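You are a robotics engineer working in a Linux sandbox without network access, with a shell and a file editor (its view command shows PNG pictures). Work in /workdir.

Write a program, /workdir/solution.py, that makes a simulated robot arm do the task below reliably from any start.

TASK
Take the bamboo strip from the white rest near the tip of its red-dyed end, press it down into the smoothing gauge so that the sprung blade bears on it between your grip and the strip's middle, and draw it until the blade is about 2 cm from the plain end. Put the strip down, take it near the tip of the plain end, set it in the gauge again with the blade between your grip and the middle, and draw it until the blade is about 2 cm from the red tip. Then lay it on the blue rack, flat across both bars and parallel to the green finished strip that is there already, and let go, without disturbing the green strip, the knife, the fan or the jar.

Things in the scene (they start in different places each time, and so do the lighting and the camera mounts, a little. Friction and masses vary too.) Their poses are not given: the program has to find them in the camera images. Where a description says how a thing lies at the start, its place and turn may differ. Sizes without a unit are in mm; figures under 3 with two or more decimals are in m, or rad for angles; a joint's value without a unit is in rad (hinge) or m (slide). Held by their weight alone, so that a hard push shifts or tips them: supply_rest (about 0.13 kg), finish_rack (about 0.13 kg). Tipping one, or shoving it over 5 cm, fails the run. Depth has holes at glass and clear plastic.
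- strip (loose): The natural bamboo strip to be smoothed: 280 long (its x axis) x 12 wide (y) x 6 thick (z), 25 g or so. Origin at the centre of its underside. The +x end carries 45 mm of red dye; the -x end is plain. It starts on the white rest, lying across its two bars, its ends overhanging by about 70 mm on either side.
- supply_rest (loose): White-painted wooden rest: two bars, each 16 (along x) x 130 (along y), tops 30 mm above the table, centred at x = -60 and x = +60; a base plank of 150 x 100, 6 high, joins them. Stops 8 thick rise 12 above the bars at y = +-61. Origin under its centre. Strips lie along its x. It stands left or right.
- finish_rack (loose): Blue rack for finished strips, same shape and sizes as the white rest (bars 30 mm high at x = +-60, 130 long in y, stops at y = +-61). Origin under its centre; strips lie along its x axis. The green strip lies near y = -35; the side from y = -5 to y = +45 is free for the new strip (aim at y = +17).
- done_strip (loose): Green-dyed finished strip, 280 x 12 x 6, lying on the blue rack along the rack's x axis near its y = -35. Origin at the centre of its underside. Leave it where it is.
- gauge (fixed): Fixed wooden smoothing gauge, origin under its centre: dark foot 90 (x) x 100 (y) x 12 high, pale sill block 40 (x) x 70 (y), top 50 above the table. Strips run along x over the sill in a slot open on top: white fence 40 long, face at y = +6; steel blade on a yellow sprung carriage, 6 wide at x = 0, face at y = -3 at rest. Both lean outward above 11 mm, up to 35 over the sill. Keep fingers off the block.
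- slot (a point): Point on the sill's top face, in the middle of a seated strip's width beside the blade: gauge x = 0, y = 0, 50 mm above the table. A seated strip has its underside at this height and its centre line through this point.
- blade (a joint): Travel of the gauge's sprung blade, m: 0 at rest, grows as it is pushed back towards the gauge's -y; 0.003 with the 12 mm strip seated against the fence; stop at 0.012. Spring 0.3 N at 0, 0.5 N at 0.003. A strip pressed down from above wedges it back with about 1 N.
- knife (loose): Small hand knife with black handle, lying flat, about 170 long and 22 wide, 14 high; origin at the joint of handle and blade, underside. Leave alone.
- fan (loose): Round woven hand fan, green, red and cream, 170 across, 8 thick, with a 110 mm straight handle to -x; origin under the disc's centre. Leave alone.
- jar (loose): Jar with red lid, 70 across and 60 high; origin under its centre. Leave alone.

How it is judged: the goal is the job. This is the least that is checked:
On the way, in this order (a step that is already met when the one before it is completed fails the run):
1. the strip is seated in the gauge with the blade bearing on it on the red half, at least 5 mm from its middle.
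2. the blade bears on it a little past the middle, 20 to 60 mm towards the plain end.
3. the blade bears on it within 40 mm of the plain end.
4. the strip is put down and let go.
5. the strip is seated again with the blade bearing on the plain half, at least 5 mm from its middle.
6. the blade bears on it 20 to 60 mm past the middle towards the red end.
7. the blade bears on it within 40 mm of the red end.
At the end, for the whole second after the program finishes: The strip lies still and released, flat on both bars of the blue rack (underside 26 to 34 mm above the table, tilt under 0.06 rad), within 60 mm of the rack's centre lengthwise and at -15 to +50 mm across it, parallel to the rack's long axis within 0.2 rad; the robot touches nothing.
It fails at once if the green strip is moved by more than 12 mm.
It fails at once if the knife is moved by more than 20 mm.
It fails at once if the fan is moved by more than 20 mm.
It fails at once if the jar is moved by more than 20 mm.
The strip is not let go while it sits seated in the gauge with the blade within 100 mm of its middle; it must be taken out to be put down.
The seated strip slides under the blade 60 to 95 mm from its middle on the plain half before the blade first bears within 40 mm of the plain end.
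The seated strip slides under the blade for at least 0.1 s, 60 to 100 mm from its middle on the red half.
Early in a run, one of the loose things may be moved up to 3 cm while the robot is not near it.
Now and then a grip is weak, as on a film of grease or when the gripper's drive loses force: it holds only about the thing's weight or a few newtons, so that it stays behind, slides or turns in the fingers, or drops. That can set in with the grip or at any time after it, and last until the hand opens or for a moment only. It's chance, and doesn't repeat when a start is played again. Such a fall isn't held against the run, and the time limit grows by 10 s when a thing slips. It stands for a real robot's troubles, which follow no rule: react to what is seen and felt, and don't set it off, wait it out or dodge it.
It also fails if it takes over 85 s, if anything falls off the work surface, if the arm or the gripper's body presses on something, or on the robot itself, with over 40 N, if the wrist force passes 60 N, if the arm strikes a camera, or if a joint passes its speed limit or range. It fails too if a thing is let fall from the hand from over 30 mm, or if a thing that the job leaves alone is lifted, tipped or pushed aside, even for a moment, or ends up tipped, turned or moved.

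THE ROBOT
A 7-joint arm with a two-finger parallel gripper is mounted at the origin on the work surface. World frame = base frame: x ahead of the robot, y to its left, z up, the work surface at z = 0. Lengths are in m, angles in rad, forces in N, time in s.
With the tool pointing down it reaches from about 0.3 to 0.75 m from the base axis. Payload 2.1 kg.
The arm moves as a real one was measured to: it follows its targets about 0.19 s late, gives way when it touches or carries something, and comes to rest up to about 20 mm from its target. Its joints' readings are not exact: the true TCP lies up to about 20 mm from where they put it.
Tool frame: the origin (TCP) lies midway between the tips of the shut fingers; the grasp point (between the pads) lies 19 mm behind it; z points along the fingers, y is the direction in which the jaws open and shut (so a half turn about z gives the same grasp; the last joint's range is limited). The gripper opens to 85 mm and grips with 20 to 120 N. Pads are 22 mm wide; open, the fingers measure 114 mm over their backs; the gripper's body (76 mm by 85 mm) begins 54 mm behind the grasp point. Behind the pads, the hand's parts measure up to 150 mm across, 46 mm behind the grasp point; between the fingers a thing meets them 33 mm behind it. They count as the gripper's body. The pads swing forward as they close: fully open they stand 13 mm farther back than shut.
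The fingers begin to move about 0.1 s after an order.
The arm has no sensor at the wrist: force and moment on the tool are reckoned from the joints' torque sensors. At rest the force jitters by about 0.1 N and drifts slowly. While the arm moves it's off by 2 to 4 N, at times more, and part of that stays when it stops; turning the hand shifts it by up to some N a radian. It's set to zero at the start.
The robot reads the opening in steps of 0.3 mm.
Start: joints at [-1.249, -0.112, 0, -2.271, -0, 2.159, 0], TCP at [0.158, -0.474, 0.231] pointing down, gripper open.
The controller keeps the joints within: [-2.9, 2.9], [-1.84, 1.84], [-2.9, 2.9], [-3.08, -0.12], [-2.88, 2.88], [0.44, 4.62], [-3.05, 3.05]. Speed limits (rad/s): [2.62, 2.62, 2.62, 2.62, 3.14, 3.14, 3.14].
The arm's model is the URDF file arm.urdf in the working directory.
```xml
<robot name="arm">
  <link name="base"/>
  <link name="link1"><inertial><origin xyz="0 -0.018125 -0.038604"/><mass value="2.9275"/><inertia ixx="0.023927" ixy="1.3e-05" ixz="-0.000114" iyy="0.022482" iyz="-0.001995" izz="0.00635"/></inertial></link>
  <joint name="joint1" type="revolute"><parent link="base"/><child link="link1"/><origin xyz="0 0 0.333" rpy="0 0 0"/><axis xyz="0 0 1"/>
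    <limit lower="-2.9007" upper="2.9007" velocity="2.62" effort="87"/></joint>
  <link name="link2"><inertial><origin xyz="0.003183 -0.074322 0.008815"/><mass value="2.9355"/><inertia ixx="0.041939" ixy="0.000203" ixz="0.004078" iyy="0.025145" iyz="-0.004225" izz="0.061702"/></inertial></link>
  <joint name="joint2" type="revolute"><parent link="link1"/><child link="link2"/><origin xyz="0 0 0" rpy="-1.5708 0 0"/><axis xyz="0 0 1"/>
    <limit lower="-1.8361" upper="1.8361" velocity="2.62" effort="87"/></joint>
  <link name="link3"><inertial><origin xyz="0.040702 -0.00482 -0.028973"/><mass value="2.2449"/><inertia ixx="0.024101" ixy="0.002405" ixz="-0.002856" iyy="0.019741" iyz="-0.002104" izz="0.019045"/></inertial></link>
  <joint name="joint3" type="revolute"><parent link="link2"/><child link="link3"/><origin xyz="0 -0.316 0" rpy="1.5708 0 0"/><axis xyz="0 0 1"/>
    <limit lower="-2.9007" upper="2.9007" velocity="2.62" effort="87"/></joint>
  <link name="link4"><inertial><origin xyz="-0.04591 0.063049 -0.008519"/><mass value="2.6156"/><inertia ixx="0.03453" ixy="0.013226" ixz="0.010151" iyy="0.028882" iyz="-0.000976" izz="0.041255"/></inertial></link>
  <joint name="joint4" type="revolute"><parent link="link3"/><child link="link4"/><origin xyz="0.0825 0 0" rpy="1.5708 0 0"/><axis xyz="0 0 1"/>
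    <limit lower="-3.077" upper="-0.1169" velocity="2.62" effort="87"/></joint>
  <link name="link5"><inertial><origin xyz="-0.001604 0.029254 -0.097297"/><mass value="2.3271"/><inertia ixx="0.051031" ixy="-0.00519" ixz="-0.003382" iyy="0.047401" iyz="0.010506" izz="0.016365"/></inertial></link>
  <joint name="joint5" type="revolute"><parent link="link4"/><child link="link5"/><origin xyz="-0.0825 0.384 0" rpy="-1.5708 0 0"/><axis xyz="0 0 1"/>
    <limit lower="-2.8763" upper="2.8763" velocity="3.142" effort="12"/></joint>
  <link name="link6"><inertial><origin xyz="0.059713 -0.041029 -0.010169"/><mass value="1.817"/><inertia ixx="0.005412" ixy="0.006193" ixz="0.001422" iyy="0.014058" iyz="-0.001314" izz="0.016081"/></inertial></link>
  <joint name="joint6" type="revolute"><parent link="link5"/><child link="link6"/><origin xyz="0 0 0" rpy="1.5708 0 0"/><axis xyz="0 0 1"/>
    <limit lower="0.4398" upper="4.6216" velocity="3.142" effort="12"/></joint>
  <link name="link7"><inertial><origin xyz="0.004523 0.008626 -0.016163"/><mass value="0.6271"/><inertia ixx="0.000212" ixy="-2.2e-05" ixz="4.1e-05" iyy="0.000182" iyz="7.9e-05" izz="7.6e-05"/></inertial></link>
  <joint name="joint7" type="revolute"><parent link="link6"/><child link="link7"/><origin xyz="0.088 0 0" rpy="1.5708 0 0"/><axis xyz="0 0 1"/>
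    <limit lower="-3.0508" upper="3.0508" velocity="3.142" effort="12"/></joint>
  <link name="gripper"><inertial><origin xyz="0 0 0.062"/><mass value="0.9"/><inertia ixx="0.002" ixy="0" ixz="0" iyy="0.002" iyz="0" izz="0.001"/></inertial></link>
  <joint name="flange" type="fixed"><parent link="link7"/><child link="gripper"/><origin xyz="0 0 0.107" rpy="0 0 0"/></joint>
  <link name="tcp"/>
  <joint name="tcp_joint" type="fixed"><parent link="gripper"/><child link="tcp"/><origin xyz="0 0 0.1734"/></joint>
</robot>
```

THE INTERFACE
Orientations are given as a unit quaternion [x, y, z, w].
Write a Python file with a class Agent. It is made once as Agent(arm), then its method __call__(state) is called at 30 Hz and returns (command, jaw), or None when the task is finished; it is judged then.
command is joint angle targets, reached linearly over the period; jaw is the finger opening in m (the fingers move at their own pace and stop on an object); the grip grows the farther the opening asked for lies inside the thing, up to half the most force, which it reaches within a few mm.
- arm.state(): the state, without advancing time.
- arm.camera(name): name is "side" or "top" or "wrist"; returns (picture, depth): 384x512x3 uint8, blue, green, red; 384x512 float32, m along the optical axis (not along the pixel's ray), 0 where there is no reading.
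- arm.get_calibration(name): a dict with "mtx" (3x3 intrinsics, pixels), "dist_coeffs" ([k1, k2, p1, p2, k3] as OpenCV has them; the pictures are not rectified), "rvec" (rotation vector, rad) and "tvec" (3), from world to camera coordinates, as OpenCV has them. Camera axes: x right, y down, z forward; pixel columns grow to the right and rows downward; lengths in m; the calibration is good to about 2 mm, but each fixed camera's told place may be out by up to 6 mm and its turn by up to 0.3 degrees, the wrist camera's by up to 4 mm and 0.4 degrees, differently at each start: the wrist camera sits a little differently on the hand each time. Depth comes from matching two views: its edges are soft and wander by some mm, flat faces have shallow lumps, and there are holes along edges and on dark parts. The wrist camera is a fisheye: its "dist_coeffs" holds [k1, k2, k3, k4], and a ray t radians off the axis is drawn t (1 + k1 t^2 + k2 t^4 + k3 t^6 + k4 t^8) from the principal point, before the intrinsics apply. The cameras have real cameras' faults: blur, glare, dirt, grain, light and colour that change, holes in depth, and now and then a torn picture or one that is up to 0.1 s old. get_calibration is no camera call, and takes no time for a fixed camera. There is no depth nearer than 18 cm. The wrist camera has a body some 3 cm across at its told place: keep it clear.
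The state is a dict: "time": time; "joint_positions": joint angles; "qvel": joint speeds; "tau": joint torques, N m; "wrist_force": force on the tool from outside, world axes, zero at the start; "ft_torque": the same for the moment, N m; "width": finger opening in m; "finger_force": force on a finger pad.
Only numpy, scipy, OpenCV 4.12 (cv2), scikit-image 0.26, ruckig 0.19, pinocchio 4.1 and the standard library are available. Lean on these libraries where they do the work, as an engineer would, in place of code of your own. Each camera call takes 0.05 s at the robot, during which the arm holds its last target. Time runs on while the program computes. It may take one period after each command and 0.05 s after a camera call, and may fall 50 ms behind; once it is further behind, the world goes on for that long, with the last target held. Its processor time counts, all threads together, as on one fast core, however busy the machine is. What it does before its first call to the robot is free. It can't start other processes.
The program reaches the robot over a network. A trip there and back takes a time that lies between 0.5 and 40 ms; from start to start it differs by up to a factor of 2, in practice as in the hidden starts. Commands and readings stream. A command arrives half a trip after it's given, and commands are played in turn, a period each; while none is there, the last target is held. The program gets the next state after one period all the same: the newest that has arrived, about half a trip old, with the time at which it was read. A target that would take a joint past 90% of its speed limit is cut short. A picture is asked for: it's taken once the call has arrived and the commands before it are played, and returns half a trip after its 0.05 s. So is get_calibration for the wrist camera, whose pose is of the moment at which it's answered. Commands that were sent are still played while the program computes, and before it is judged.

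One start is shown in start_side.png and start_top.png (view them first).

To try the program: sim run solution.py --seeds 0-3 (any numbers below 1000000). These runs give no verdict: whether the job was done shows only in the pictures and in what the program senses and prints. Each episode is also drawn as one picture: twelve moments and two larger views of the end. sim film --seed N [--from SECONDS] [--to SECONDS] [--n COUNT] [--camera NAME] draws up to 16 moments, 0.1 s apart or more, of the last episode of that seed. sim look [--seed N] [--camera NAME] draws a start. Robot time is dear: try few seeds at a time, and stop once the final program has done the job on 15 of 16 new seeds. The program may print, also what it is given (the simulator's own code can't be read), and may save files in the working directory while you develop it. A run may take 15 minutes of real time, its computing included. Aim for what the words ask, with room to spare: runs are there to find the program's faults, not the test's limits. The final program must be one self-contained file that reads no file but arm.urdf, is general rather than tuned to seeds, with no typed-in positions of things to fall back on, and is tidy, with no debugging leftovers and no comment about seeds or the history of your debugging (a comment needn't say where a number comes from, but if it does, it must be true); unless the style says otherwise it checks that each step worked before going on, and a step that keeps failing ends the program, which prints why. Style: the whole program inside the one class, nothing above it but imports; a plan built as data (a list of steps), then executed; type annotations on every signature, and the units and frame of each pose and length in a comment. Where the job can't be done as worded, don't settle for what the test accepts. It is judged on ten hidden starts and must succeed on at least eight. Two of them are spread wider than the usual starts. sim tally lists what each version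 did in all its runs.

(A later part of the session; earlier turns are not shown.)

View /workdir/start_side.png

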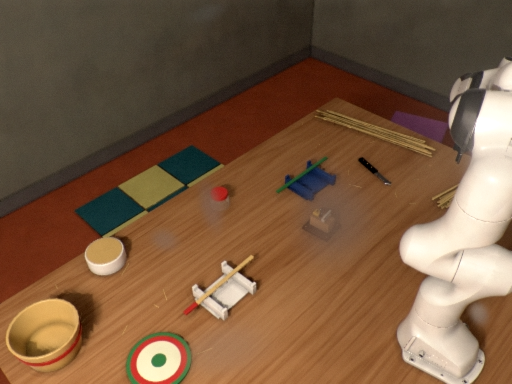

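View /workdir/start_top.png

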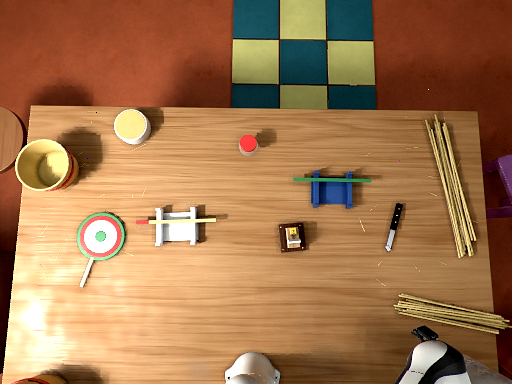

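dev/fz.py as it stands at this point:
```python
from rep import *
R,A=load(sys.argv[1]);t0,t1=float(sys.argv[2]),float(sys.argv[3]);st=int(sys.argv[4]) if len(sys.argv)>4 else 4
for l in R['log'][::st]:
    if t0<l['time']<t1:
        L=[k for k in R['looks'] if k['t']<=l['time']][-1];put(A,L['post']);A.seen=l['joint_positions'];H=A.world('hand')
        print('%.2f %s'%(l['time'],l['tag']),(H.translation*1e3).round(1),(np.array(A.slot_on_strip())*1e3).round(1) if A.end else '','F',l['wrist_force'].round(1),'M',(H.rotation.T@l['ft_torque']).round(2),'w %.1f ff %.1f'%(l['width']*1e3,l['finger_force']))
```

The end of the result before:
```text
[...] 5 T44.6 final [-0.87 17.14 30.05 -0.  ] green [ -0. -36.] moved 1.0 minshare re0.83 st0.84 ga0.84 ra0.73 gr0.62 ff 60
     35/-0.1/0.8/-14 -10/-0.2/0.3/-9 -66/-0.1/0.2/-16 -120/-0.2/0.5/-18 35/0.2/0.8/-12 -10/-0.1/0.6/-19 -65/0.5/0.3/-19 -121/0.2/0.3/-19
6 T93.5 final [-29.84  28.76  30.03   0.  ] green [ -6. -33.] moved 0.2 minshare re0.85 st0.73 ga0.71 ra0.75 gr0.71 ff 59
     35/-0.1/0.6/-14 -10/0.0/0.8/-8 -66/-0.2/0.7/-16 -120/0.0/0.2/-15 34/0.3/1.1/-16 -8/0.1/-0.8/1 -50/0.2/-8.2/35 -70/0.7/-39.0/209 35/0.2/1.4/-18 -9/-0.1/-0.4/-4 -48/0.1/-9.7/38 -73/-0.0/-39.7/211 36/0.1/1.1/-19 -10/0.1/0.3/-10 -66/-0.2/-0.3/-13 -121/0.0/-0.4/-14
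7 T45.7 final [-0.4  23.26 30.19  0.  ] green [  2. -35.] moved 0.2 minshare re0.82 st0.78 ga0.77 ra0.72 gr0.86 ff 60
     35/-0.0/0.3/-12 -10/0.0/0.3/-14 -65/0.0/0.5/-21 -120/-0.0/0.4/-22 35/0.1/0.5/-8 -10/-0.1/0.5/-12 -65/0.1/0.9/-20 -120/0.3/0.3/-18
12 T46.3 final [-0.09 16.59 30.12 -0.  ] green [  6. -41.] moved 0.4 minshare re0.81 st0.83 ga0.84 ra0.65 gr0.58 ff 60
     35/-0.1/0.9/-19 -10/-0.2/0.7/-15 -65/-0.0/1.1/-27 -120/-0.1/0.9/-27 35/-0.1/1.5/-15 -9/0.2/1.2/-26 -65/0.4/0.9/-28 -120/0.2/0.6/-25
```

```bash
cd /workdir; python3 dev/rep.py 0 13 14 15 18 19 21 22 | sed -n '13,42p' | cut -c1-170; cp m.png m0.png; python3 dev/rep.py 6 21 22 23 24 | sed -n '20,45p'| cut -c1-170; cp m.png m6.png; python3 dev/fz.py 6 35 41.5 4; python3 dev/rep.py 1 | sed -n '10,18p'| cut -c1-170;python3 dev/fz.py 1 16.5 24 4; python3 dev/rep.py 2 | sed -n '18,26p'| cut -c1-170;python3 dev/fz.py 2 30 37 4
```

View /workdir/m0.png

View /workdir/m6.png

```text
12  20.4 lay      cpu0.40 re0.92 st0.82 | err 1.1 4.5 | tip 19.5 y -0.2 z -3.5 droop -0.001 yaw -0.004
13  21.8 lay      cpu0.07 re0.91 st0.83 | err 0.7 3.0 | tip 19.7 y -0.1 z -3.5 droop -0.002 yaw -0.004
14  24.3 lay      cpu0.09 re0.90 st0.46 | err 0.9 1.9 | cam [-0.3  2.6  2.8] strip [ 577.  -135.3   30.  1610. ]
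15  27.0 take     cpu0.36 re0.85 st0.27 le0.83 ri0.83 | err 0.9 3.8 | cam [-0.4  2.7  2.7] strip [ 588.7 -116.    30.  1609.8]
16  27.0 take     cpu0.33 re0.85 st0.33 le0.83 ri0.83 | err 0.9 3.6 | cam [-0.4  2.7  2.7] strip [ 588.5 -116.2   30.  1611.4]
17  27.0 take     cpu0.38 re0.83 st0.38 le0.83 ri0.83 | err 0.8 3.5 | cam [-0.4  2.7  2.8] strip [ 588.4 -116.    30.  1611.9]
18  31.1 take     cpu0.44 re0.90 st0.39 le0.83 ri0.83 | err 0.7 3.1 | cam [-0.4  2.7  2.7] strip [ 587.9 -117.3   30.2 1606.8]
19  31.1 take     cpu0.26 re0.88 st0.44 le0.83 ri0.83 | err 0.6 3.0 | cam [-0.4  2.7  2.7] strip [ 587.7 -116.9   30.2 1610.1]
20  33.1 take     cpu0.04 re0.92 st0.42 le1.00 ri0.83 | err 1.3 2.6 | cam [-0.3  2.8  2.7] strip [ 587.9 -116.7   30.2 1612.5]
21  33.8 take     cpu0.04 re0.95 st0.11 le0.83 ri1.00 | err 0.8 0.3 | cam [-0.3  2.8  2.7] strip [ 588.  -117.1   30.3 1612.9]
22  38.8 take     cpu0.39 re0.98 st0.64 le0.83 ri0.83 | err 1.3 2.4 | cam [-0.3  2.7  2.8] strip [ 535.6 -153.4   23.8 2116.6]
23  40.1 take     cpu0.05 re0.95 st0.70 le0.50 ri0.83 | err 1.3 0.8 | cam [-0.3  2.7  2.7] strip [ 535.6 -153.4   23.8 2116. ]
24  41.2 take     cpu0.03 re0.97 st0.66 le0.50 ri0.83 | err 1.2 1.8 | cam [-0.4  2.7  2.7] strip [ 535.5 -152.8   23.6 2117.1]
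25  42.8 lift     cpu0.06 st0.74 | err 0.7 3.3 | tip 20.1 y -0.0 z -3.9 droop 0.005 yaw 0.001
26  45.0 seat     cpu0.13 ga0.98 st0.66 | err 1.5 1.7 | tip 20.4 y 0.1 z -4.1 droop 0.006 yaw 0.002 | slot [36.2 -0.1 53.5]
27  46.1 seat     cpu0.07 ga0.98 st0.70 | err 0.7 0.9 | tip 20.3 y 0.2 z -4.1 droop 0.008 yaw 0.002 | slot [35.4  0.2 21.2]
28  47.1 seat     cpu0.07 ga0.97 st0.72 | err 1.1 3.8 | tip 18.1 y 0.2 z -4.1 droop -0.005 yaw 0.002 | slot [37.6 -0.5  0.6]
29  48.5 draw     cpu0.11 ga0.90 st0.81 | err 0.8 1.7 | tip 18.2 y 0.2 z -4.1 droop -0.008 yaw 0.002 | slot [-10.3  -0.6   0.3]
30  50.2 draw     cpu0.12 ga0.78 st0.81 | err 0.5 2.1 | tip 18.0 y 0.2 z -4.1 droop -0.011 yaw 0.004 | slot [-65.1  -0.3  -0. ]
31  52.2 draw     cpu0.07 ga0.83 st0.85 | err 1.1 2.1 | tip 18.2 y 0.1 z -4.0 droop -0.011 yaw 0.009 | slot [-120.7   -0.3   -0.1]
32  53.2 lift     cpu0.07 st0.82 | err 2.2 5.0 | tip 18.4 y 0.2 z -4.0 droop 0.016 yaw 0.002
33  55.5 lay      cpu0.39 ra0.84 gr0.86 st0.60 | err 1.3 5.0 | tip 18.6 y 0.2 z -4.2 droop 0.015 yaw 0.002
34  56.7 lay      cpu0.07 ra0.65 gr0.68 st0.73 | err 0.6 3.0 | tip 18.7 y 0.2 z -4.2 droop 0.015 yaw 0.002
35  59.1 lay      cpu0.09 ra0.71 gr0.93 st0.67 | err 0.8 2.2 | cam [-0.1  2.7  2.4] strip [ 593.9  204.8   30.  1392.5]
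36  64.4 take     cpu0.36 st0.88 le0.83 ri0.83 | err 0.7 3.7 | cam [-0.1  2.7  2.4] strip [ 585.9  229.6   29.9 1392.5]
37  65.5 take     cpu0.04 st0.95 le0.83 ri0.83 | err 1.0 2.8 | cam [-0.1  2.8  2.5] strip [ 585.7  229.6   29.9 1391.4]
38  66.9 take     cpu0.03 st0.97 le0.83 ri0.83 | err 1.5 1.4 | cam [-0.1  2.8  2.5] strip [ 585.7  229.7   29.8 1390.6]
39  68.5 lift     cpu0.07 st0.80 | err 0.9 1.6 | tip 19.1 y -0.1 z -4.3 droop -0.011 yaw -0.001
40  69.4 lay      cpu0.38 ra0.79 gr0.83 st0.84 | err 1.5 2.8 | tip 19.4 y -0.1 z -4.2 droop -0.002 yaw -0.002
41  71.0 lay      cpu0.06 ra0.85 gr0.81 st0.85 | err 1.0 3.4 | tip 19.3 y -0.2 z -4.2 droop 0.007 yaw -0.002
19  34.5 seat     cpu0.14 ga0.83 st0.96 | err 0.8 3.0 | tip 19.5 y 0.2 z -3.8 droop 0.010 yaw -0.003 | slot [37.3 -0.6 52.1]
20  35.6 seat     cpu0.07 ga0.75 st0.95 | err 0.9 2.0 | tip 19.6 y 0.4 z -3.7 droop 0.007 yaw -0.003 | slot [34.3  0.2 21.5]
21  36.6 seat     cpu0.09 ga0.84 st0.95 | err 1.0 3.0 | tip 19.7 y 0.4 z -3.6 droop -0.016 yaw -0.005 | slot [34.2  0.3  1.1]
22  38.0 draw     cpu0.08 ga0.74 st0.90 | err 0.7 2.3 | tip 17.8 y 0.4 z -3.5 droop 0.001 yaw -0.002 | slot [-7.6  0.1 -0.8]
23  39.7 draw     cpu0.11 ga0.87 st0.82 | err 0.3 0.9 | tip 2.2 y 0.5 z -2.8 droop 0.035 yaw -0.001 | slot [-50.3   0.2  -8.2]
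24  41.0 draw     cpu0.05 ga0.73 st0.82 | err 1.7 1.6 | tip 3.1 y 0.7 z 0.2 droop 0.208 yaw -0.002 | slot [-70.4   0.7 -39. ]
25  48.0 take     cpu0.25 st0.91 le0.83 ri0.67 | err 0.6 3.1 | cam [2.5 2.1 4.4] strip [ 567.8 -366.9    0.1 1509. ]
26  49.2 take     cpu0.03 st0.90 le0.83 ri0.50 | err 0.2 1.8 | cam [2.5 2.1 4.5] strip [ 567.8 -366.8    0.1 1509.3]
27  50.0 take     cpu0.04 st0.88 le1.00 ri0.50 | err 0.8 2.2 | cam [2.5 2.1 4.5] strip [ 567.8 -367.     0.1 1509.5]
28  51.6 lift     cpu0.07 st0.94 | err 1.1 1.0 | tip 19.9 y 0.3 z 0.1 droop 0.005 yaw -0.000
29  53.6 seat     cpu0.13 ga0.77 st0.93 | err 0.7 4.9 | tip 19.6 y 0.3 z 0.2 droop 0.010 yaw -0.001 | slot [36.   0.6 52.1]
30  54.5 seat     cpu0.08 ga0.78 st0.93 | err 0.9 0.7 | tip 19.4 y 0.4 z 0.3 droop 0.011 yaw -0.001 | slot [35.9  0.4 21.2]
31  55.6 seat     cpu0.08 ga0.85 st0.93 | err 0.9 2.8 | tip 19.6 y 0.4 z 0.4 droop -0.018 yaw -0.004 | slot [35.4  0.2  1.4]
32  57.0 draw     cpu0.09 ga0.75 st0.93 | err 0.3 2.3 | tip 18.4 y 0.4 z 0.5 droop -0.004 yaw -0.001 | slot [-9.1 -0.1 -0.4]
33  58.7 draw     cpu0.09 ga0.78 st0.93 | err 0.3 1.0 | tip 0.6 y 0.5 z 1.5 droop 0.038 yaw 0.002 | slot [-48.2   0.1  -9.7]
34  60.1 draw     cpu0.08 ga0.78 st0.73 | err 2.0 0.8 | tip 3.9 y 0.6 z 4.4 droop 0.210 yaw 0.004 | slot [-72.9  -0.  -39.7]
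35  67.0 take     cpu0.25 st0.95 le1.00 ri0.33 | err 0.5 3.0 | cam [2.5 2.  4.3] strip [ 568.5 -359.3    0.  1507.8]
36  68.1 take     cpu0.04 st0.90 le0.83 ri0.50 | err 0.3 2.6 | cam [2.5 2.  4.3] strip [ 568.5 -359.3   -0.  1508.2]
37  69.5 take     cpu0.03 st0.95 le1.00 ri0.50 | err 1.5 1.3 | cam [2.5 2.  4.4] strip [ 568.5 -359.4    0.1 1509. ]
38  74.8 take     cpu0.19 st0.89 le0.83 ri0.67 | err 0.7 4.0 | cam [2.5 2.1 4.4] strip [ 569.  -359.8   -0.1 1512. ]
39  76.0 take     cpu0.03 st0.95 le1.00 ri0.50 | err 1.1 2.6 | cam [2.5 2.1 4.5] strip [ 569.  -359.8   -0.1 1511.7]
40  76.8 take     cpu0.03 st0.92 le1.00 ri0.50 | err 0.7 2.5 | cam [2.5 2.1 4.5] strip [ 569.  -359.8   -0.1 1511.9]
41  78.5 lift     cpu0.07 st0.98 | err 1.2 0.5 | tip 19.6 y 0.4 z 1.0 droop 0.004 yaw -0.001
42  80.7 seat     cpu0.08 ga0.86 st0.91 | err 0.9 4.2 | tip 19.5 y 0.4 z 1.1 droop 0.007 yaw -0.001 | slot [37.   0.4 52.5]
43  81.6 seat     cpu0.05 ga0.71 st0.98 | err 1.0 0.9 | tip 19.5 y 0.4 z 1.1 droop 0.008 yaw -0.001 | slot [35.4  0.3 21.2]
44  82.7 seat     cpu0.08 ga0.97 st0.98 | err 1.0 2.7 | tip 19.2 y 0.5 z 1.2 droop -0.019 yaw -0.001 | slot [35.7  0.1  1.1]
35.08 seat [ 580.8 -189.4   70. ] [34.6 -0.6 24.2] F [ 0.3 -0.3 -0.6] M [ 0.03 -0.    0.04] w 9.7 ff 59.7
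35.22 seat [ 579.8 -189.5   65.8] [34.4  0.5 20. ] F [-0.2  0.3 -0.4] M [-0.1  -0.05 -0.03] w 9.7 ff 59.7
35.35 seat [ 579.7 -189.5   65.8] [34.4  0.5 20. ] F [-0.4  0.3 -0.5] M [-0.07 -0.02  0.01] w 9.7 ff 59.7
35.48 seat [ 580.  -189.6   66.4] [34.4  0.3 20.6] F [ 0.1  0.4 -0.6] M [ 0.   -0.03  0.04] w 9.7 ff 59.7
35.68 seat [ 580.2 -189.6   67.1] [34.3  0.2 21.5] F [-0.1 -0.3 -0.9] M [ 0.1   0.15 -0.02] w 9.7 ff 59.7
35.82 seat [ 580.2 -189.6   67.1] [34.3  0.2 21.5] F [-0.1 -0.2 -1. ] M [ 0.06  0.13 -0.04] w 9.7 ff 59.7
35.95 seat [ 579.7 -189.5   66.3] [34.4  0.7 20.8] F [-0.5  0.3 -0.6] M [ 0.02  0.03 -0.  ] w 9.7 ff 59.7
36.08 seat [ 579.2 -189.3   62.6] [34.5  1.2 17. ] F [-0.5  0.5  0.9] M [-0.13 -0.1   0.05] w 9.7 ff 59.8
36.22 seat [ 580.1 -189.5   57.8] [34.4  0.3 12.1] F [ 0.2 -0.2  0.8] M [-0.07  0.07 -0.01] w 9.7 ff 59.6
36.35 seat [ 580.1 -189.5   51.2] [34.4  0.3  5.5] F [ 0.3 -1.3 -0.5] M [ 0.16  0.24 -0.15] w 9.7 ff 59.7
36.48 seat [ 580.  -189.5   44.8] [34.4  0.4 -0.9] F [-0.6 -0.9  2.6] M [-0.1  -0.12 -0.11] w 9.7 ff 60.1
36.62 draw [ 580.1 -189.6   44.3] [34.2  0.4  0.6] F [-0.8 -0.1  2.6] M [-0.2  -0.2  -0.09] w 9.7 ff 60.1
36.82 draw [ 580.3 -189.6   45.1] [34.2  0.2  1.3] F [ 0.5 -0.3  1.6] M [-0.02 -0.1   0.04] w 9.7 ff 59.9
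36.95 draw [ 580.3 -189.7   45. ] [34.1  0.3  1.3] F [0.8 0.4 1.5] M [ 0.04 -0.2   0.06] w 9.7 ff 59.9
37.08 draw [ 580.1 -191.2   45.2] [32.6  0.3  1.5] F [0.4 0.8 1. ] M [ 0.09 -0.21  0.06] w 9.7 ff 59.9
37.22 draw [ 579.3 -197.6   46. ] [26.3  0.5  2. ] F [ 0.1  0.4 -0.3] M [ 0.12 -0.08 -0.04] w 9.7 ff 59.8
37.35 draw [ 578.5 -207.9   46.4] [15.9  0.6  2. ] F [ 1.4 -0.9 -0. ] M [ 0.29  0.05 -0.03] w 9.7 ff 59.8
37.48 draw [ 577.8 -218.3   46.3] [5.5 0.5 1.6] F [-0.8 -0.5  0.9] M [-0.1  -0.13 -0.17] w 9.7 ff 59.8
37.62 draw [ 577.4 -225.8   46.5] [-2.   0.5  1.3] F [-0.6  0.1  1.2] M [-0.15 -0.28 -0.08] w 9.7 ff 59.8
37.75 draw [ 577.2 -230.3   46.7] [-6.5  0.5  1.2] F [ 0.1 -1.1  0.4] M [ 0.04 -0.03 -0.2 ] w 9.7 ff 59.8
37.88 draw [ 577.  -232.5   47. ] [-8.7  0.5  1.3] F [ 0.6 -0.3  0.3] M [ 0.12 -0.13 -0.03] w 9.7 ff 59.8
38.02 draw [ 576.9 -233.2   47.2] [-7.6  0.1 -0.8] F [ 0.9 -0.4  0.5] M [ 0.18 -0.12  0.  ] w 9.7 ff 59.8
38.21 draw [ 577.  -233.2   47.2] [-7.6  0.1 -0.8] F [ 1.  -0.6  0.1] M [ 0.22 -0.07  0.01] w 9.7 ff 59.8
38.34 draw [ 577.  -233.9   47.3] [-8.3  0.1 -0.7] F [ 0.9 -0.5  0.7] M [ 0.13 -0.14 -0.04] w 9.7 ff 59.8
38.48 draw [ 576.8 -237.1   47.1] [-11.5   0.1  -1. ] F [0.1 1.3 2. ] M [-0.15 -0.53  0.06] w 9.7 ff 59.8
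38.61 draw [ 576.5 -242.9   46.8] [-17.3   0.1  -1.4] F [-0.2  0.2  1.5] M [-0.11 -0.33 -0.11] w 9.7 ff 59.8
38.74 draw [ 576.1 -250.3   46.5] [-24.7   0.1  -1.5] F [ 0.9 -0.4  0.8] M [ 0.17 -0.18 -0.04] w 9.7 ff 59.9
38.88 draw [ 575.6 -258.9   46.2] [-33.3   0.1  -1.4] F [-0.4  1.1  0.8] M [-0.03 -0.38  0.01] w 9.7 ff 59.8
39.01 draw [ 575.  -268.1   45.7] [-42.6   0.2  -1.5] F [-0.8  0.   1.5] M [-0.19 -0.3  -0.15] w 9.7 ff 59.8
39.14 draw [ 574.4 -276.9   45. ] [-51.4   0.3  -1.7] F [-0.   0.3  1.1] M [-0.03 -0.3  -0.03] w 9.7 ff 59.8
39.27 draw [ 574.  -283.8   44.5] [-58.3   0.3  -1.8] F [-0.4  0.1  1.3] M [-0.12 -0.34 -0.05] w 9.7 ff 59.8
39.41 draw [ 573.7 -288.4   44.3] [-62.9   0.3  -1.7] F [0.  0.  0.2] M [ 0.09 -0.21 -0.01] w 9.7 ff 59.8
39.54 draw [ 573.5 -290.5   44.3] [-65.    0.4  -1.7] F [-0.9 -0.5  0.7] M [-0.13 -0.2  -0.2 ] w 9.7 ff 59.8
39.67 draw [ 573.5 -290.8   44.3] [-65.3   0.5  -1.7] F [-1.4 -1.   1. ] M [-0.19 -0.03 -0.31] w 9.7 ff 59.8
39.88 draw [ 573.5 -291.2   44.4] [-50.3   0.2  -8.1] F [-1.1 -1.1  0.7] M [-0.15 -0.04 -0.26] w 9.7 ff 59.8
40.01 draw [ 573.2 -292.5   44.4] [-51.6   0.3  -7.5] F [-0.7 -0.3  0.2] M [-0.01 -0.04 -0.25] w 9.7 ff 59.8
40.14 draw [ 572.8 -297.9   44. ] [-57.    0.4  -5.7] F [0.4 0.4 0.8] M [ 0.02 -0.16  0.04] w 9.7 ff 59.7
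40.27 draw [ 572.5 -304.5   42.9] [-63.6   0.6  -3.9] F [0.6 0.9 0.6] M [ 0.02 -0.27  0.24] w 9.7 ff 59.7
40.41 draw [ 572.6 -307.2   42.7] [-66.4   0.6  -3. ] F [-0.5  0.1 -0. ] M [-0.01 -0.08 -0.05] w 9.7 ff 60.1
40.54 draw [ 572.7 -307.2   42.7] [-66.4   0.6  -3. ] F [-0.5  0.3 -0. ] M [-0.03  0.01 -0.03] w 9.7 ff 60.0
40.67 draw [ 572.7 -307.2   42.7] [-66.4   0.6  -3. ] F [-0.7  0.4  0.3] M [-0.01 -0.03  0.01] w 9.7 ff 60.0
40.81 draw [ 572.7 -307.2   42.7] [-66.4   0.6  -3. ] F [-0.3  0.4 -0.3] M [0.05 0.05 0.04] w 9.7 ff 60.0
40.94 draw [ 572.7 -307.2   42.7] [-66.4   0.6  -3. ] F [-0.4  0.2 -0.6] M [ 0.04  0.13 -0.02] w 9.7 ff 60.0
41.14 set_down [ 572.5 -307.2   42.7] [-70.4   0.7 -39. ] F [-0.5 -0.  -0.5] M [ 0.05  0.15 -0.02] w 9.7 ff 60.0
41.27 set_down [ 572.6 -307.2   42.7] [-70.4   0.7 -39. ] F [-0.3 -0.  -0.4] M [0.08 0.15 0.  ] w 9.7 ff 60.0
41.41 set_down [ 572.1 -309.7   43.2] [-73.    0.6 -39.1] F [-0.6  0.5 -0.2] M [-0.1   0.03 -0.19] w 9.7 ff 59.7
 9  15.6 draw     cpu0.08 ga0.77 st0.93 | err 0.4 1.9 | tip 19.5 y 0.3 z -4.0 droop -0.021 yaw -0.014 | slot [-65.4  -0.3   0.7]
10  17.2 draw     cpu0.05 ga0.83 st1.00 | err 0.4 1.3 | tip 19.5 y 0.3 z -3.9 droop -0.021 yaw -0.017 | slot [-120.5   -0.1    0.6]
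11  18.2 lift     cpu0.08 st0.78 | err 1.8 5.2 | tip 20.5 y 0.3 z -3.9 droop 0.148 yaw -0.016
12  21.6 lift     cpu0.08 st0.76 | err 0.9 1.9 | tip 21.5 y 0.3 z -4.0 droop 0.178 yaw -0.018
13  29.1 take     cpu0.20 st0.96 le0.67 ri0.50 | err 1.1 2.6 | cam [-1.7 -1.7  3.1] strip [ 508.3  245.6    0.1 1785.9]
14  30.4 take     cpu0.03 st0.97 le0.83 ri0.83 | err 1.2 1.8 | cam [-1.7 -1.7  3.1] strip [ 508.3  245.7    0.1 1783.9]
15  31.1 take     cpu0.03 st0.97 le0.83 ri0.83 | err 1.1 2.8 | cam [-1.9 -1.7  3. ] strip [ 508.2  246.1    0.1 1783.9]
16  32.9 lift     cpu0.06 st0.98 | err 1.3 3.7 | tip 20.1 y -0.3 z 1.1 droop 0.008 yaw -0.004
17  34.7 seat     cpu0.12 ga0.79 st1.00 | err 1.4 1.7 | tip 20.3 y -0.4 z 1.3 droop 0.009 yaw -0.005 | slot [32.3  0.1 51.5]
16.63 draw [503.1 276.8  46.2] [-102.8    0.1    0.6] F [-2.4  6.7  0.8] M [-0.26 -0.16 -0.64] w 9.9 ff 59.8
16.77 draw [501.3 284.5  46.3] [-110.8    0.3    0.7] F [-2.   5.4  0.3] M [-0.26 -0.23 -0.61] w 9.9 ff 59.8
16.90 draw [499.9 290.2  46.2] [-116.6    0.5    0.5] F [-1.8  6.   0.1] M [-0.27 -0.22 -0.62] w 9.9 ff 59.9
17.03 draw [499.3 293.2  46.1] [-119.6    0.6    0.4] F [-2.2  5.3  1.1] M [-0.27 -0.17 -0.64] w 9.9 ff 59.9
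17.17 draw [499.2 293.7  46.1] [-120.1    0.6    0.4] F [-2.7  5.8  1.1] M [-0.25 -0.09 -0.65] w 9.9 ff 59.9
17.37 lift [499.4 294.   46.2] [-120.5   -0.1    0.6] F [-2.3  6.1  0.7] M [-0.25 -0.08 -0.64] w 9.9 ff 59.9
17.50 lift [499.4 294.   47. ] [-120.5   -0.2    1.4] F [-2.2  5.9 -0.4] M [-0.25 -0.12 -0.63] w 9.9 ff 59.8
17.63 lift [499.3 294.1  54.5] [-120.6   -0.2    8.9] F [-2.5  6.6 -2.1] M [-0.23  0.11 -0.65] w 9.9 ff 59.7
17.77 lift [499.5 294.7  70. ] [-121.2   -0.3   24.2] F [-2.4  6.8 -1.5] M [-0.25  0.42 -0.63] w 9.9 ff 59.6
17.90 lift [498.2 294.3  87. ] [-121.1    0.9   41.3] F [-3.4  6.2  0.3] M [ 0.1   0.19 -0.3 ] w 9.9 ff 59.7
18.03 lift [497.7 294.2  97.7] [-121.     1.3   52. ] F [-4.   6.8  0.2] M [ 0.14  0.13 -0.38] w 9.9 ff 59.7
18.17 lift [498.1 294.4  99.6] [-121.2    0.8   53.7] F [-3.5  5.7 -0.1] M [ 0.09  0.16 -0.33] w 9.9 ff 59.7
18.37 set_down [497.9 294.3  98.8] [-125.7    2.3   11.5] F [-3.6  5.4  0.6] M [ 0.09  0.18 -0.34] w 9.9 ff 59.7
18.50 set_down [497.2 294.9  97.8] [-126.5    4.3   10.6] F [-4.   5.2  0.2] M [ 0.11  0.13 -0.38] w 9.9 ff 59.7
18.63 set_down [494.6 303.1  97.8] [-135.1    5.7    9. ] F [-2.5  5.2 -0.1] M [ 0.09  0.11 -0.26] w 9.9 ff 59.7
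18.77 set_down [491.  321.2  99.1] [-153.9    4.5    7.1] F [-3.4  6.5 -0.6] M [ 0.14  0.11 -0.32] w 9.9 ff 59.7
18.90 set_down [486.8 342.1  99.7] [-175.1    3.5    6.2] F [-3.4  5.5  0.2] M [ 0.12  0.22 -0.32] w 9.9 ff 59.7
19.03 set_down [482.6 357.7  99.2] [-191.2    4.2    5.4] F [-4.3  6.3 -0.9] M [ 0.16  0.22 -0.36] w 9.9 ff 59.7
19.17 set_down [481.2 364.3  98.5] [-197.9    4.     4.5] F [-4.2  6.3  0.3] M [ 0.13  0.3  -0.36] w 9.9 ff 59.7
19.30 set_down [481.6 364.1  98.5] [-197.6    3.6    4.7] F [-3.3  5.7 -0.4] M [ 0.14  0.16 -0.3 ] w 9.9 ff 59.7
19.43 set_down [482.  363.7  98.5] [-197.     3.3    5. ] F [-2.8  5.8 -0.2] M [ 0.12  0.18 -0.28] w 9.9 ff 59.7
19.57 set_down [481.5 363.1  96.6] [-196.5    3.8    3.7] F [-3.1  5.8  0.2] M [ 0.12  0.19 -0.29] w 9.9 ff 59.7
19.70 set_down [481.5 363.   88.7] [-196.4    3.8   -3.8] F [-5.   5.5  1. ] M [ 0.15  0.23 -0.46] w 9.9 ff 59.7
19.83 set_down [482.1 363.6  73.2] [-196.8    2.7  -19.8] F [-3.4  5.8  0.1] M [ 0.13  0.2  -0.34] w 9.9 ff 59.7
19.97 set_down [482.  363.5  52.5] [-196.8    2.5  -40.3] F [-3.3  6.5 -0.1] M [ 0.12  0.21 -0.32] w 9.9 ff 59.7
20.10 set_down [481.5 363.2  32.1] [-196.5    2.9  -60.5] F [-3.5  7.  -1.3] M [ 0.13  0.2  -0.32] w 9.9 ff 59.7
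20.23 set_down [481.5 363.2  16.2] [-196.6    2.6  -76.5] F [-4.4  6.2 -1.6] M [ 0.18  0.14 -0.42] w 9.9 ff 59.7
20.37 set_down [482.1 363.5   6.3] [-196.8    1.7  -86.4] F [-3.5  7.2 -1.3] M [ 0.11  0.19 -0.34] w 9.9 ff 59.7
20.50 lift [482.9 363.8   3.1] [-196.9    0.8  -90. ] F [-3.2  6.  -0.3] M [ 0.15  0.19 -0.33] w 9.9 ff 59.7
20.63 lift [483.  364.    3.2] [-197.     0.5  -90. ] F [-3.1  5.4  0.1] M [ 0.11  0.22 -0.31] w 9.9 ff 59.7
20.77 lift [483.7 364.3   5.4] [-197.    -0.2  -86.8] F [-4.3  4.7 -0.5] M [ 0.15  0.22 -0.39] w 9.9 ff 59.7
20.90 lift [484.1 364.4  16.5] [-196.3   -0.9  -69.2] F [-3.2  5.5 -2.3] M [ 0.15  0.15 -0.31] w 9.9 ff 59.7
21.03 lift [484.  364.8  38.1] [-195.6   -0.7  -36.5] F [-4.6  6.3 -1.8] M [ 0.15  0.24 -0.42] w 9.9 ff 59.7
21.17 lift [483.6 365.4  64.3] [-195.6   -0.2    1.4] F [-1.8  6.2 -1. ] M [ 0.07  0.27 -0.19] w 9.9 ff 59.7
21.30 lift [483.  365.4  85.6] [-195.4    0.4   32.2] F [-3.3  7.8  0.6] M [ 0.07  0.49 -0.32] w 9.9 ff 59.7
21.43 lift [482.8 364.8  96.1] [-194.9    0.8   48.2] F [-3.8  6.6  0.2] M [ 0.1   0.44 -0.35] w 9.9 ff 59.7
21.57 lift [482.8 364.5  97.4] [-194.6    0.9   50.8] F [-3.6  6.8 -0.5] M [ 0.07  0.48 -0.34] w 9.9 ff 59.7
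21.77 set_down [482.6 364.7  96.9] [-195.8    0.5   40.5] F [-3.4  7.  -0. ] M [ 0.06  0.52 -0.33] w 9.9 ff 59.7
21.90 set_down [482.5 364.6  96.5] [-195.8    0.7   40.2] F [-3.8  7.1  0.6] M [ 0.06  0.56 -0.37] w 9.9 ff 59.7
22.03 set_down [482.  364.4  91.7] [-195.8    1.9   33.9] F [-3.2  7.  -0.6] M [ 0.08  0.41 -0.31] w 9.9 ff 59.7
22.17 set_down [481.9 365.2  78.8] [-196.8    2.3   14.3] F [-3.4  7.3 -0.1] M [ 0.1   0.45 -0.34] w 9.9 ff 59.7
22.30 set_down [482.  364.8  59.5] [-196.9    2.   -14. ] F [-3.7  7.   0.5] M [ 0.08  0.45 -0.35] w 9.9 ff 59.7
22.43 set_down [482.5 363.9  39. ] [-196.8    1.7  -43.7] F [-4.5  6.8 -0.9] M [ 0.14  0.3  -0.42] w 9.9 ff 59.7
22.57 set_down [482.9 364.3  21.5] [-198.1    1.1  -70. ] F [-3.5  7.2  0. ] M [ 0.09  0.36 -0.36] w 9.9 ff 59.7
22.70 set_down [482.8 365.1   9.1] [-199.9    0.6  -89.2] F [-2.8  6.5 -1. ] M [ 0.07  0.23 -0.26] w 9.9 ff 59.7
22.83 set_down [482.5 365.2   2.5] [-200.6    0.4  -99.2] F [-2.7  5.8  0.2] M [ 0.1   0.25 -0.25] w 9.9 ff 60.2
22.97 set_down [483.  365.4   2.4] [-200.8   -0.2 -100.2] F [-2.8  7.3  1.3] M [ 0.06  0.35 -0.27] w 9.9 ff 60.1
23.10 set_down [483.  365.4   2.4] [-200.8   -0.2 -100.3] F [-2.8  7.3  2. ] M [-0.01  0.3  -0.3 ] w 9.9 ff 60.2
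23.23 set_down [483.  365.3   2.4] [-200.8   -0.2 -100.3] F [-2.7  7.3  1.9] M [ 0.01  0.32 -0.29] w 9.9 ff 60.2
23.37 set_down [482.8 365.2   2.3] [-200.7   -0.1 -100.4] F [-2.9  6.9  1.3] M [ 0.06  0.29 -0.31] w 15.8 ff 0.0
23.50 set_down [481.9 364.6   1.5] [-200.2    0.9 -100.8] F [-3.2  7.5  1. ] M [ 0.07  0.28 -0.3 ] w 31.9 ff 0.0
23.63 set_down [481.9 364.5   1.3] [-200.2    1.  -101. ] F [-3.2  7.4  1.1] M [ 0.19  0.24 -0.3 ] w 31.9 ff 0.2
23.77 set_down [482.2 364.7   1.5] [-200.3    0.6 -101. ] F [-2.7  7.3  0.6] M [ 0.07  0.24 -0.28] w 31.9 ff 0.0
23.90 set_down [482.5 364.9   2.2] [-200.5    0.  -100.5] F [-3.   7.1 -0.7] M [ 0.12  0.17 -0.28] w 31.9 ff 0.0
17  29.3 take     cpu0.04 re0.91 st0.98 le0.83 ri0.83 | err 1.4 2.4 | cam [-1.   0.9  1.5] strip [ 622.4  -75.2   29.8 1533. ]
18  30.9 lift     cpu0.08 st0.94 | err 0.9 1.8 | tip 19.4 y 0.1 z -3.9 droop 0.007 yaw 0.001
19  32.9 seat     cpu0.14 ga0.83 st0.90 | err 1.6 2.1 | tip 20.2 y 0.1 z -4.0 droop 0.164 yaw 0.002 | slot [34.   0.1 40.1]
20  40.9 take     cpu0.18 st0.95 le0.83 ri0.83 | err 0.5 3.6 | cam [-0.8  0.9  1.5] strip [ 419.3 -169.1   -0.1 1364.9]
21  42.0 take     cpu0.04 st0.97 le0.83 ri0.83 | err 1.2 2.1 | cam [-0.8  0.9  1.6] strip [ 419.3 -168.9   -0.1 1364. ]
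22  43.0 take     cpu0.02 st1.00 le0.83 ri1.00 | err 0.9 1.5 | cam [-0.8  0.9  1.6] strip [ 419.3 -168.9   -0.3 1364.1]
23  44.8 lift     cpu0.07 st0.98 | err 1.1 2.7 | tip 19.7 y 0.1 z 0.7 droop 0.011 yaw -0.000
24  46.5 seat     cpu0.07 ga0.88 st0.84 | err 0.9 2.9 | tip 19.5 y 0.2 z 0.9 droop 0.013 yaw -0.000 | slot [35.5  0.9 52. ]
25  47.5 seat     cpu0.06 ga0.85 st0.88 | err 0.7 1.3 | tip 19.3 y 0.2 z 1.1 droop 0.014 yaw -0.001 | slot [35.8 -0.1 21.5]
30.07 lift [ 619.1 -195.5   29.1]  F [ 0.4 -1.8 -1.7] M [ 0.09 -0.07 -0.12] w 9.9 ff 59.7
30.21 lift [ 620.  -195.8   39.9]  F [-0.2 -0.3 -1.4] M [ 0.05 -0.01 -0.04] w 9.9 ff 59.7
30.34 lift [ 619.3 -195.7   58.7]  F [ 0.4 -0.6 -0.5] M [ 0.02 -0.02 -0.05] w 9.9 ff 59.7
30.48 lift [ 618.6 -195.7   79.8]  F [-0.5 -1.9  0.2] M [ 0.03 -0.09 -0.15] w 9.9 ff 59.7
30.61 lift [ 618.1 -195.6   95.1]  F [-0.7 -0.9  0.5] M [ 0.07 -0.04 -0.1 ] w 9.9 ff 59.7
30.74 lift [ 617.8 -195.6   99.9]  F [ 0.  -0.8 -0.6] M [ 0.06 -0.04 -0.08] w 9.9 ff 59.7
30.88 lift [ 617.5 -195.5   99.1]  F [ 0.2 -1.2 -0.9] M [ 0.09 -0.04 -0.1 ] w 9.9 ff 59.7
31.07 seat [ 617.2 -195.4   98.4] [ -64.7 -169.2   51.3] F [ 0.1 -1.4 -0.8] M [ 0.03 -0.05 -0.11] w 9.9 ff 59.7
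31.20 seat [ 616.5 -195.2   98.2] [ -64.6 -168.7   51.2] F [ 0.9 -1.9 -0.6] M [ 0.08 -0.01 -0.12] w 9.9 ff 59.7
31.33 seat [ 610.  -191.2   97.2] [ -61.7 -163.2   50.4] F [ 2.2 -2.5 -0.8] M [ 0.08  0.   -0.12] w 9.9 ff 59.7
31.47 seat [ 596.5 -180.5   96.5] [ -53.6 -151.3   49.7] F [ 0.4 -1.9 -0.4] M [ 0.13  0.01 -0.11] w 9.9 ff 59.7
31.60 seat [ 574.9 -162.9   97. ] [ -40.2 -131.7   50.4] F [ 0.7 -1.2 -0.7] M [ 0.09  0.01 -0.06] w 9.9 ff 59.7
31.73 seat [ 547.2 -141.5   98.3] [ -24.3 -105.8   52. ] F [ 0.3 -1.9 -0.6] M [ 0.06 -0.06 -0.13] w 9.9 ff 59.7
31.87 seat [ 517.7 -119.6   99.4] [ -8.5 -77.6  53.4] F [-0.1 -0.6 -0.4] M [ 0.02 -0.02 -0.05] w 9.9 ff 59.7
32.00 seat [489.7 -98.9  99.5] [  6.3 -50.2  53.7] F [-1.8 -1.4 -1. ] M [ 0.09 -0.08 -0.14] w 9.9 ff 59.7
32.13 seat [466.5 -81.2  99.2] [ 19.  -26.7  53.5] F [-0.8 -0.4 -0.6] M [-0.02 -0.06 -0.06] w 9.9 ff 58.4
32.27 seat [450.1 -68.5  99.1] [28.1 -9.9 53.5] F [-0.5 -0.3 -1.5] M [ 0.02 -0.05 -0.04] w 9.7 ff 60.9
32.40 seat [441.7 -62.   99.3] [32.8 -1.1 53.8] F [-1.7 -1.4 -1. ] M [ 0.03 -0.09 -0.16] w 9.7 ff 60.9
32.53 seat [439.7 -60.3  99.2] [34.   0.9 53.8] F [-2.2 -1.7 -0.3] M [ 0.06 -0.12 -0.17] w 9.7 ff 60.9
32.67 seat [439.9 -60.3  99. ] [34.   0.7 53.5] F [-2.1 -1.9 -0.1] M [ 0.07 -0.09 -0.19] w 9.7 ff 60.9
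32.80 seat [439.9 -60.3  98.7] [34.   0.7 53.2] F [-2.1 -1.7  0.1] M [ 0.04 -0.08 -0.19] w 9.7 ff 60.9
32.93 set_down [441.2 -61.   99. ] [34.   0.2 40.1] F [-1.9 -1.6  0. ] M [ 0.05 -0.07 -0.17] w 9.7 ff 60.9
33.13 set_down [441.3 -61.   98.8] [33.9  0.  39.9] F [-1.9 -1.7  0.1] M [ 0.06 -0.07 -0.14] w 9.7 ff 60.9
33.27 set_down [441.1 -61.8  98.7] [33.1 -0.1 39.7] F [-1.6 -1.5  0.2] M [ 0.02 -0.14 -0.16] w 9.7 ff 60.9
33.40 set_down [440.2 -68.4  98.7] [26.3 -0.8 38.6] F [-0.7 -0.1 -1.6] M [ 0.13 -0.1  -0.09] w 9.7 ff 60.9
33.53 set_down [437.4 -84.4  98.7] [10.  -1.4 36. ] F [-1.   1.  -0.5] M [ 0.11 -0.06 -0.  ] w 9.7 ff 60.9
33.67 set_down [ 432.1 -108.3   98.7] [-14.9  -1.4  32. ] F [-0.2 -1.2 -0.9] M [ 0.06 -0.1  -0.14] w 9.7 ff 60.9
33.80 set_down [ 425.8 -136.9   98.8] [-44.5  -1.4  27.3] F [-0.  -0.7 -0.2] M [-0.01 -0.05 -0.07] w 9.7 ff 60.9
33.93 set_down [ 419.7 -168.1   98.9] [-76.8  -1.8  22.2] F [-0.4 -1.  -1.8] M [ 0.02 -0.1  -0.17] w 9.7 ff 61.0
34.07 set_down [ 412.9 -200.2   99. ] [-110.1   -1.4   16.5] F [-0.3 -0.2 -0.1] M [-0.11 -0.07 -0.13] w 9.7 ff 61.0
34.20 set_down [ 406.4 -230.7   99. ] [-141.7   -1.3   11.2] F [-0.8 -0.8 -0. ] M [-0.12 -0.1  -0.16] w 9.7 ff 61.0
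34.33 set_down [ 401.7 -256.5   99.2] [-168.3   -3.1    6.6] F [-0.8 -1.3 -0.4] M [ 0.06  0.03 -0.06] w 9.7 ff 61.0
34.47 set_down [ 398.  -274.1   98.9] [-186.6   -3.     3.2] F [ 0.1 -2.3 -1.4] M [ 0.09  0.03 -0.13] w 9.7 ff 61.0
34.60 set_down [ 395.6 -283.3   98.7] [-196.2   -2.1    1.4] F [-0.9 -0.8 -0.1] M [ 0.03  0.03 -0.04] w 9.7 ff 61.0
34.73 set_down [ 394.8 -286.3   98.8] [-199.4   -1.7    1.1] F [-0.9 -0.7 -1.3] M [ 0.11  0.02 -0.06] w 9.7 ff 61.0
34.87 set_down [ 394.7 -286.4   98.8] [-199.4   -1.7    1.1] F [-1.  -0.9 -1. ] M [ 0.12 -0.01 -0.08] w 9.7 ff 61.0
35.00 set_down [ 394.6 -286.3   98.8] [-199.4   -1.6    1.1] F [-1.4 -1.3 -0.5] M [ 0.12 -0.03 -0.11] w 9.7 ff 61.0
35.13 set_down [ 393.7 -285.6   95.9] [-198.8   -0.2   -1. ] F [-1.3 -0.7 -1. ] M [ 0.15 -0.03 -0.07] w 9.7 ff 61.0
35.27 set_down [ 393.8 -285.8   87. ] [-199.     0.1   -9.9] F [ 0.7 -0.9  0.6] M [-0.01 -0.02 -0.06] w 9.7 ff 61.0
35.40 set_down [ 394.8 -286.5   71. ] [-199.5   -0.8  -26.6] F [-0.7 -2.4 -0.1] M [ 0.09 -0.09 -0.22] w 9.7 ff 61.0
35.53 set_down [ 394.7 -286.3   50.2] [-199.3   -0.6  -47.1] F [-0.6 -0.8 -0.6] M [ 0.08 -0.02 -0.08] w 9.7 ff 61.0
35.67 set_down [ 394.1 -285.7   29.7] [-198.8    0.3  -67.4] F [ 1.1 -1.3 -0.2] M [-0.05 -0.21 -0.05] w 9.7 ff 61.1
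35.80 set_down [ 394.7 -286.    15. ] [-199.    -0.4  -82. ] F [-0.5 -1.1  3.3] M [-0.18 -0.56 -0.13] w 9.7 ff 61.3
35.93 set_down [ 395.6 -286.6    7.5] [-199.4   -1.3  -89.7] F [ 0.5 -1.8  1.8] M [-0.14 -0.57 -0.2 ] w 9.7 ff 61.3
36.07 set_down [ 395.5 -286.6    4.2] [-199.4   -1.1  -93.1] F [-1.4 -1.2  2.5] M [-0.05 -0.62 -0.15] w 9.7 ff 61.3
36.20 set_down [ 395.1 -286.5    3. ] [-199.4   -0.8  -94.3] F [-1.5 -1.2  2.6] M [-0.   -0.63 -0.14] w 9.7 ff 61.3
36.33 set_down [ 394.8 -286.4    2.3] [-199.4   -0.6  -94.9] F [-1.4 -1.1  2.6] M [-0.   -0.61 -0.11] w 9.7 ff 61.3
36.47 set_down [ 394.8 -286.5    2.2] [-199.4   -0.5  -95.1] F [-2.  -0.9  2.9] M [ 0.01 -0.73 -0.12] w 9.7 ff 61.3
36.60 set_down [ 394.8 -286.5    1.6] [-199.6   -0.2  -96.2] F [-1.1 -1.5 -0.3] M [ 0.09 -0.08 -0.12] w 25.5 ff 0.0
36.73 set_down [ 394.2 -286.1    0.3] [-199.3    0.4  -97.4] F [-0.2 -1.   0.1] M [-0.   -0.1  -0.08] w 31.9 ff 0.0
36.87 set_down [ 394.1 -286.     0.1] [-199.2    0.5  -97.5] F [-0.1 -0.9 -0.2] M [ 0.02 -0.07 -0.08] w 31.9 ff 0.0
```

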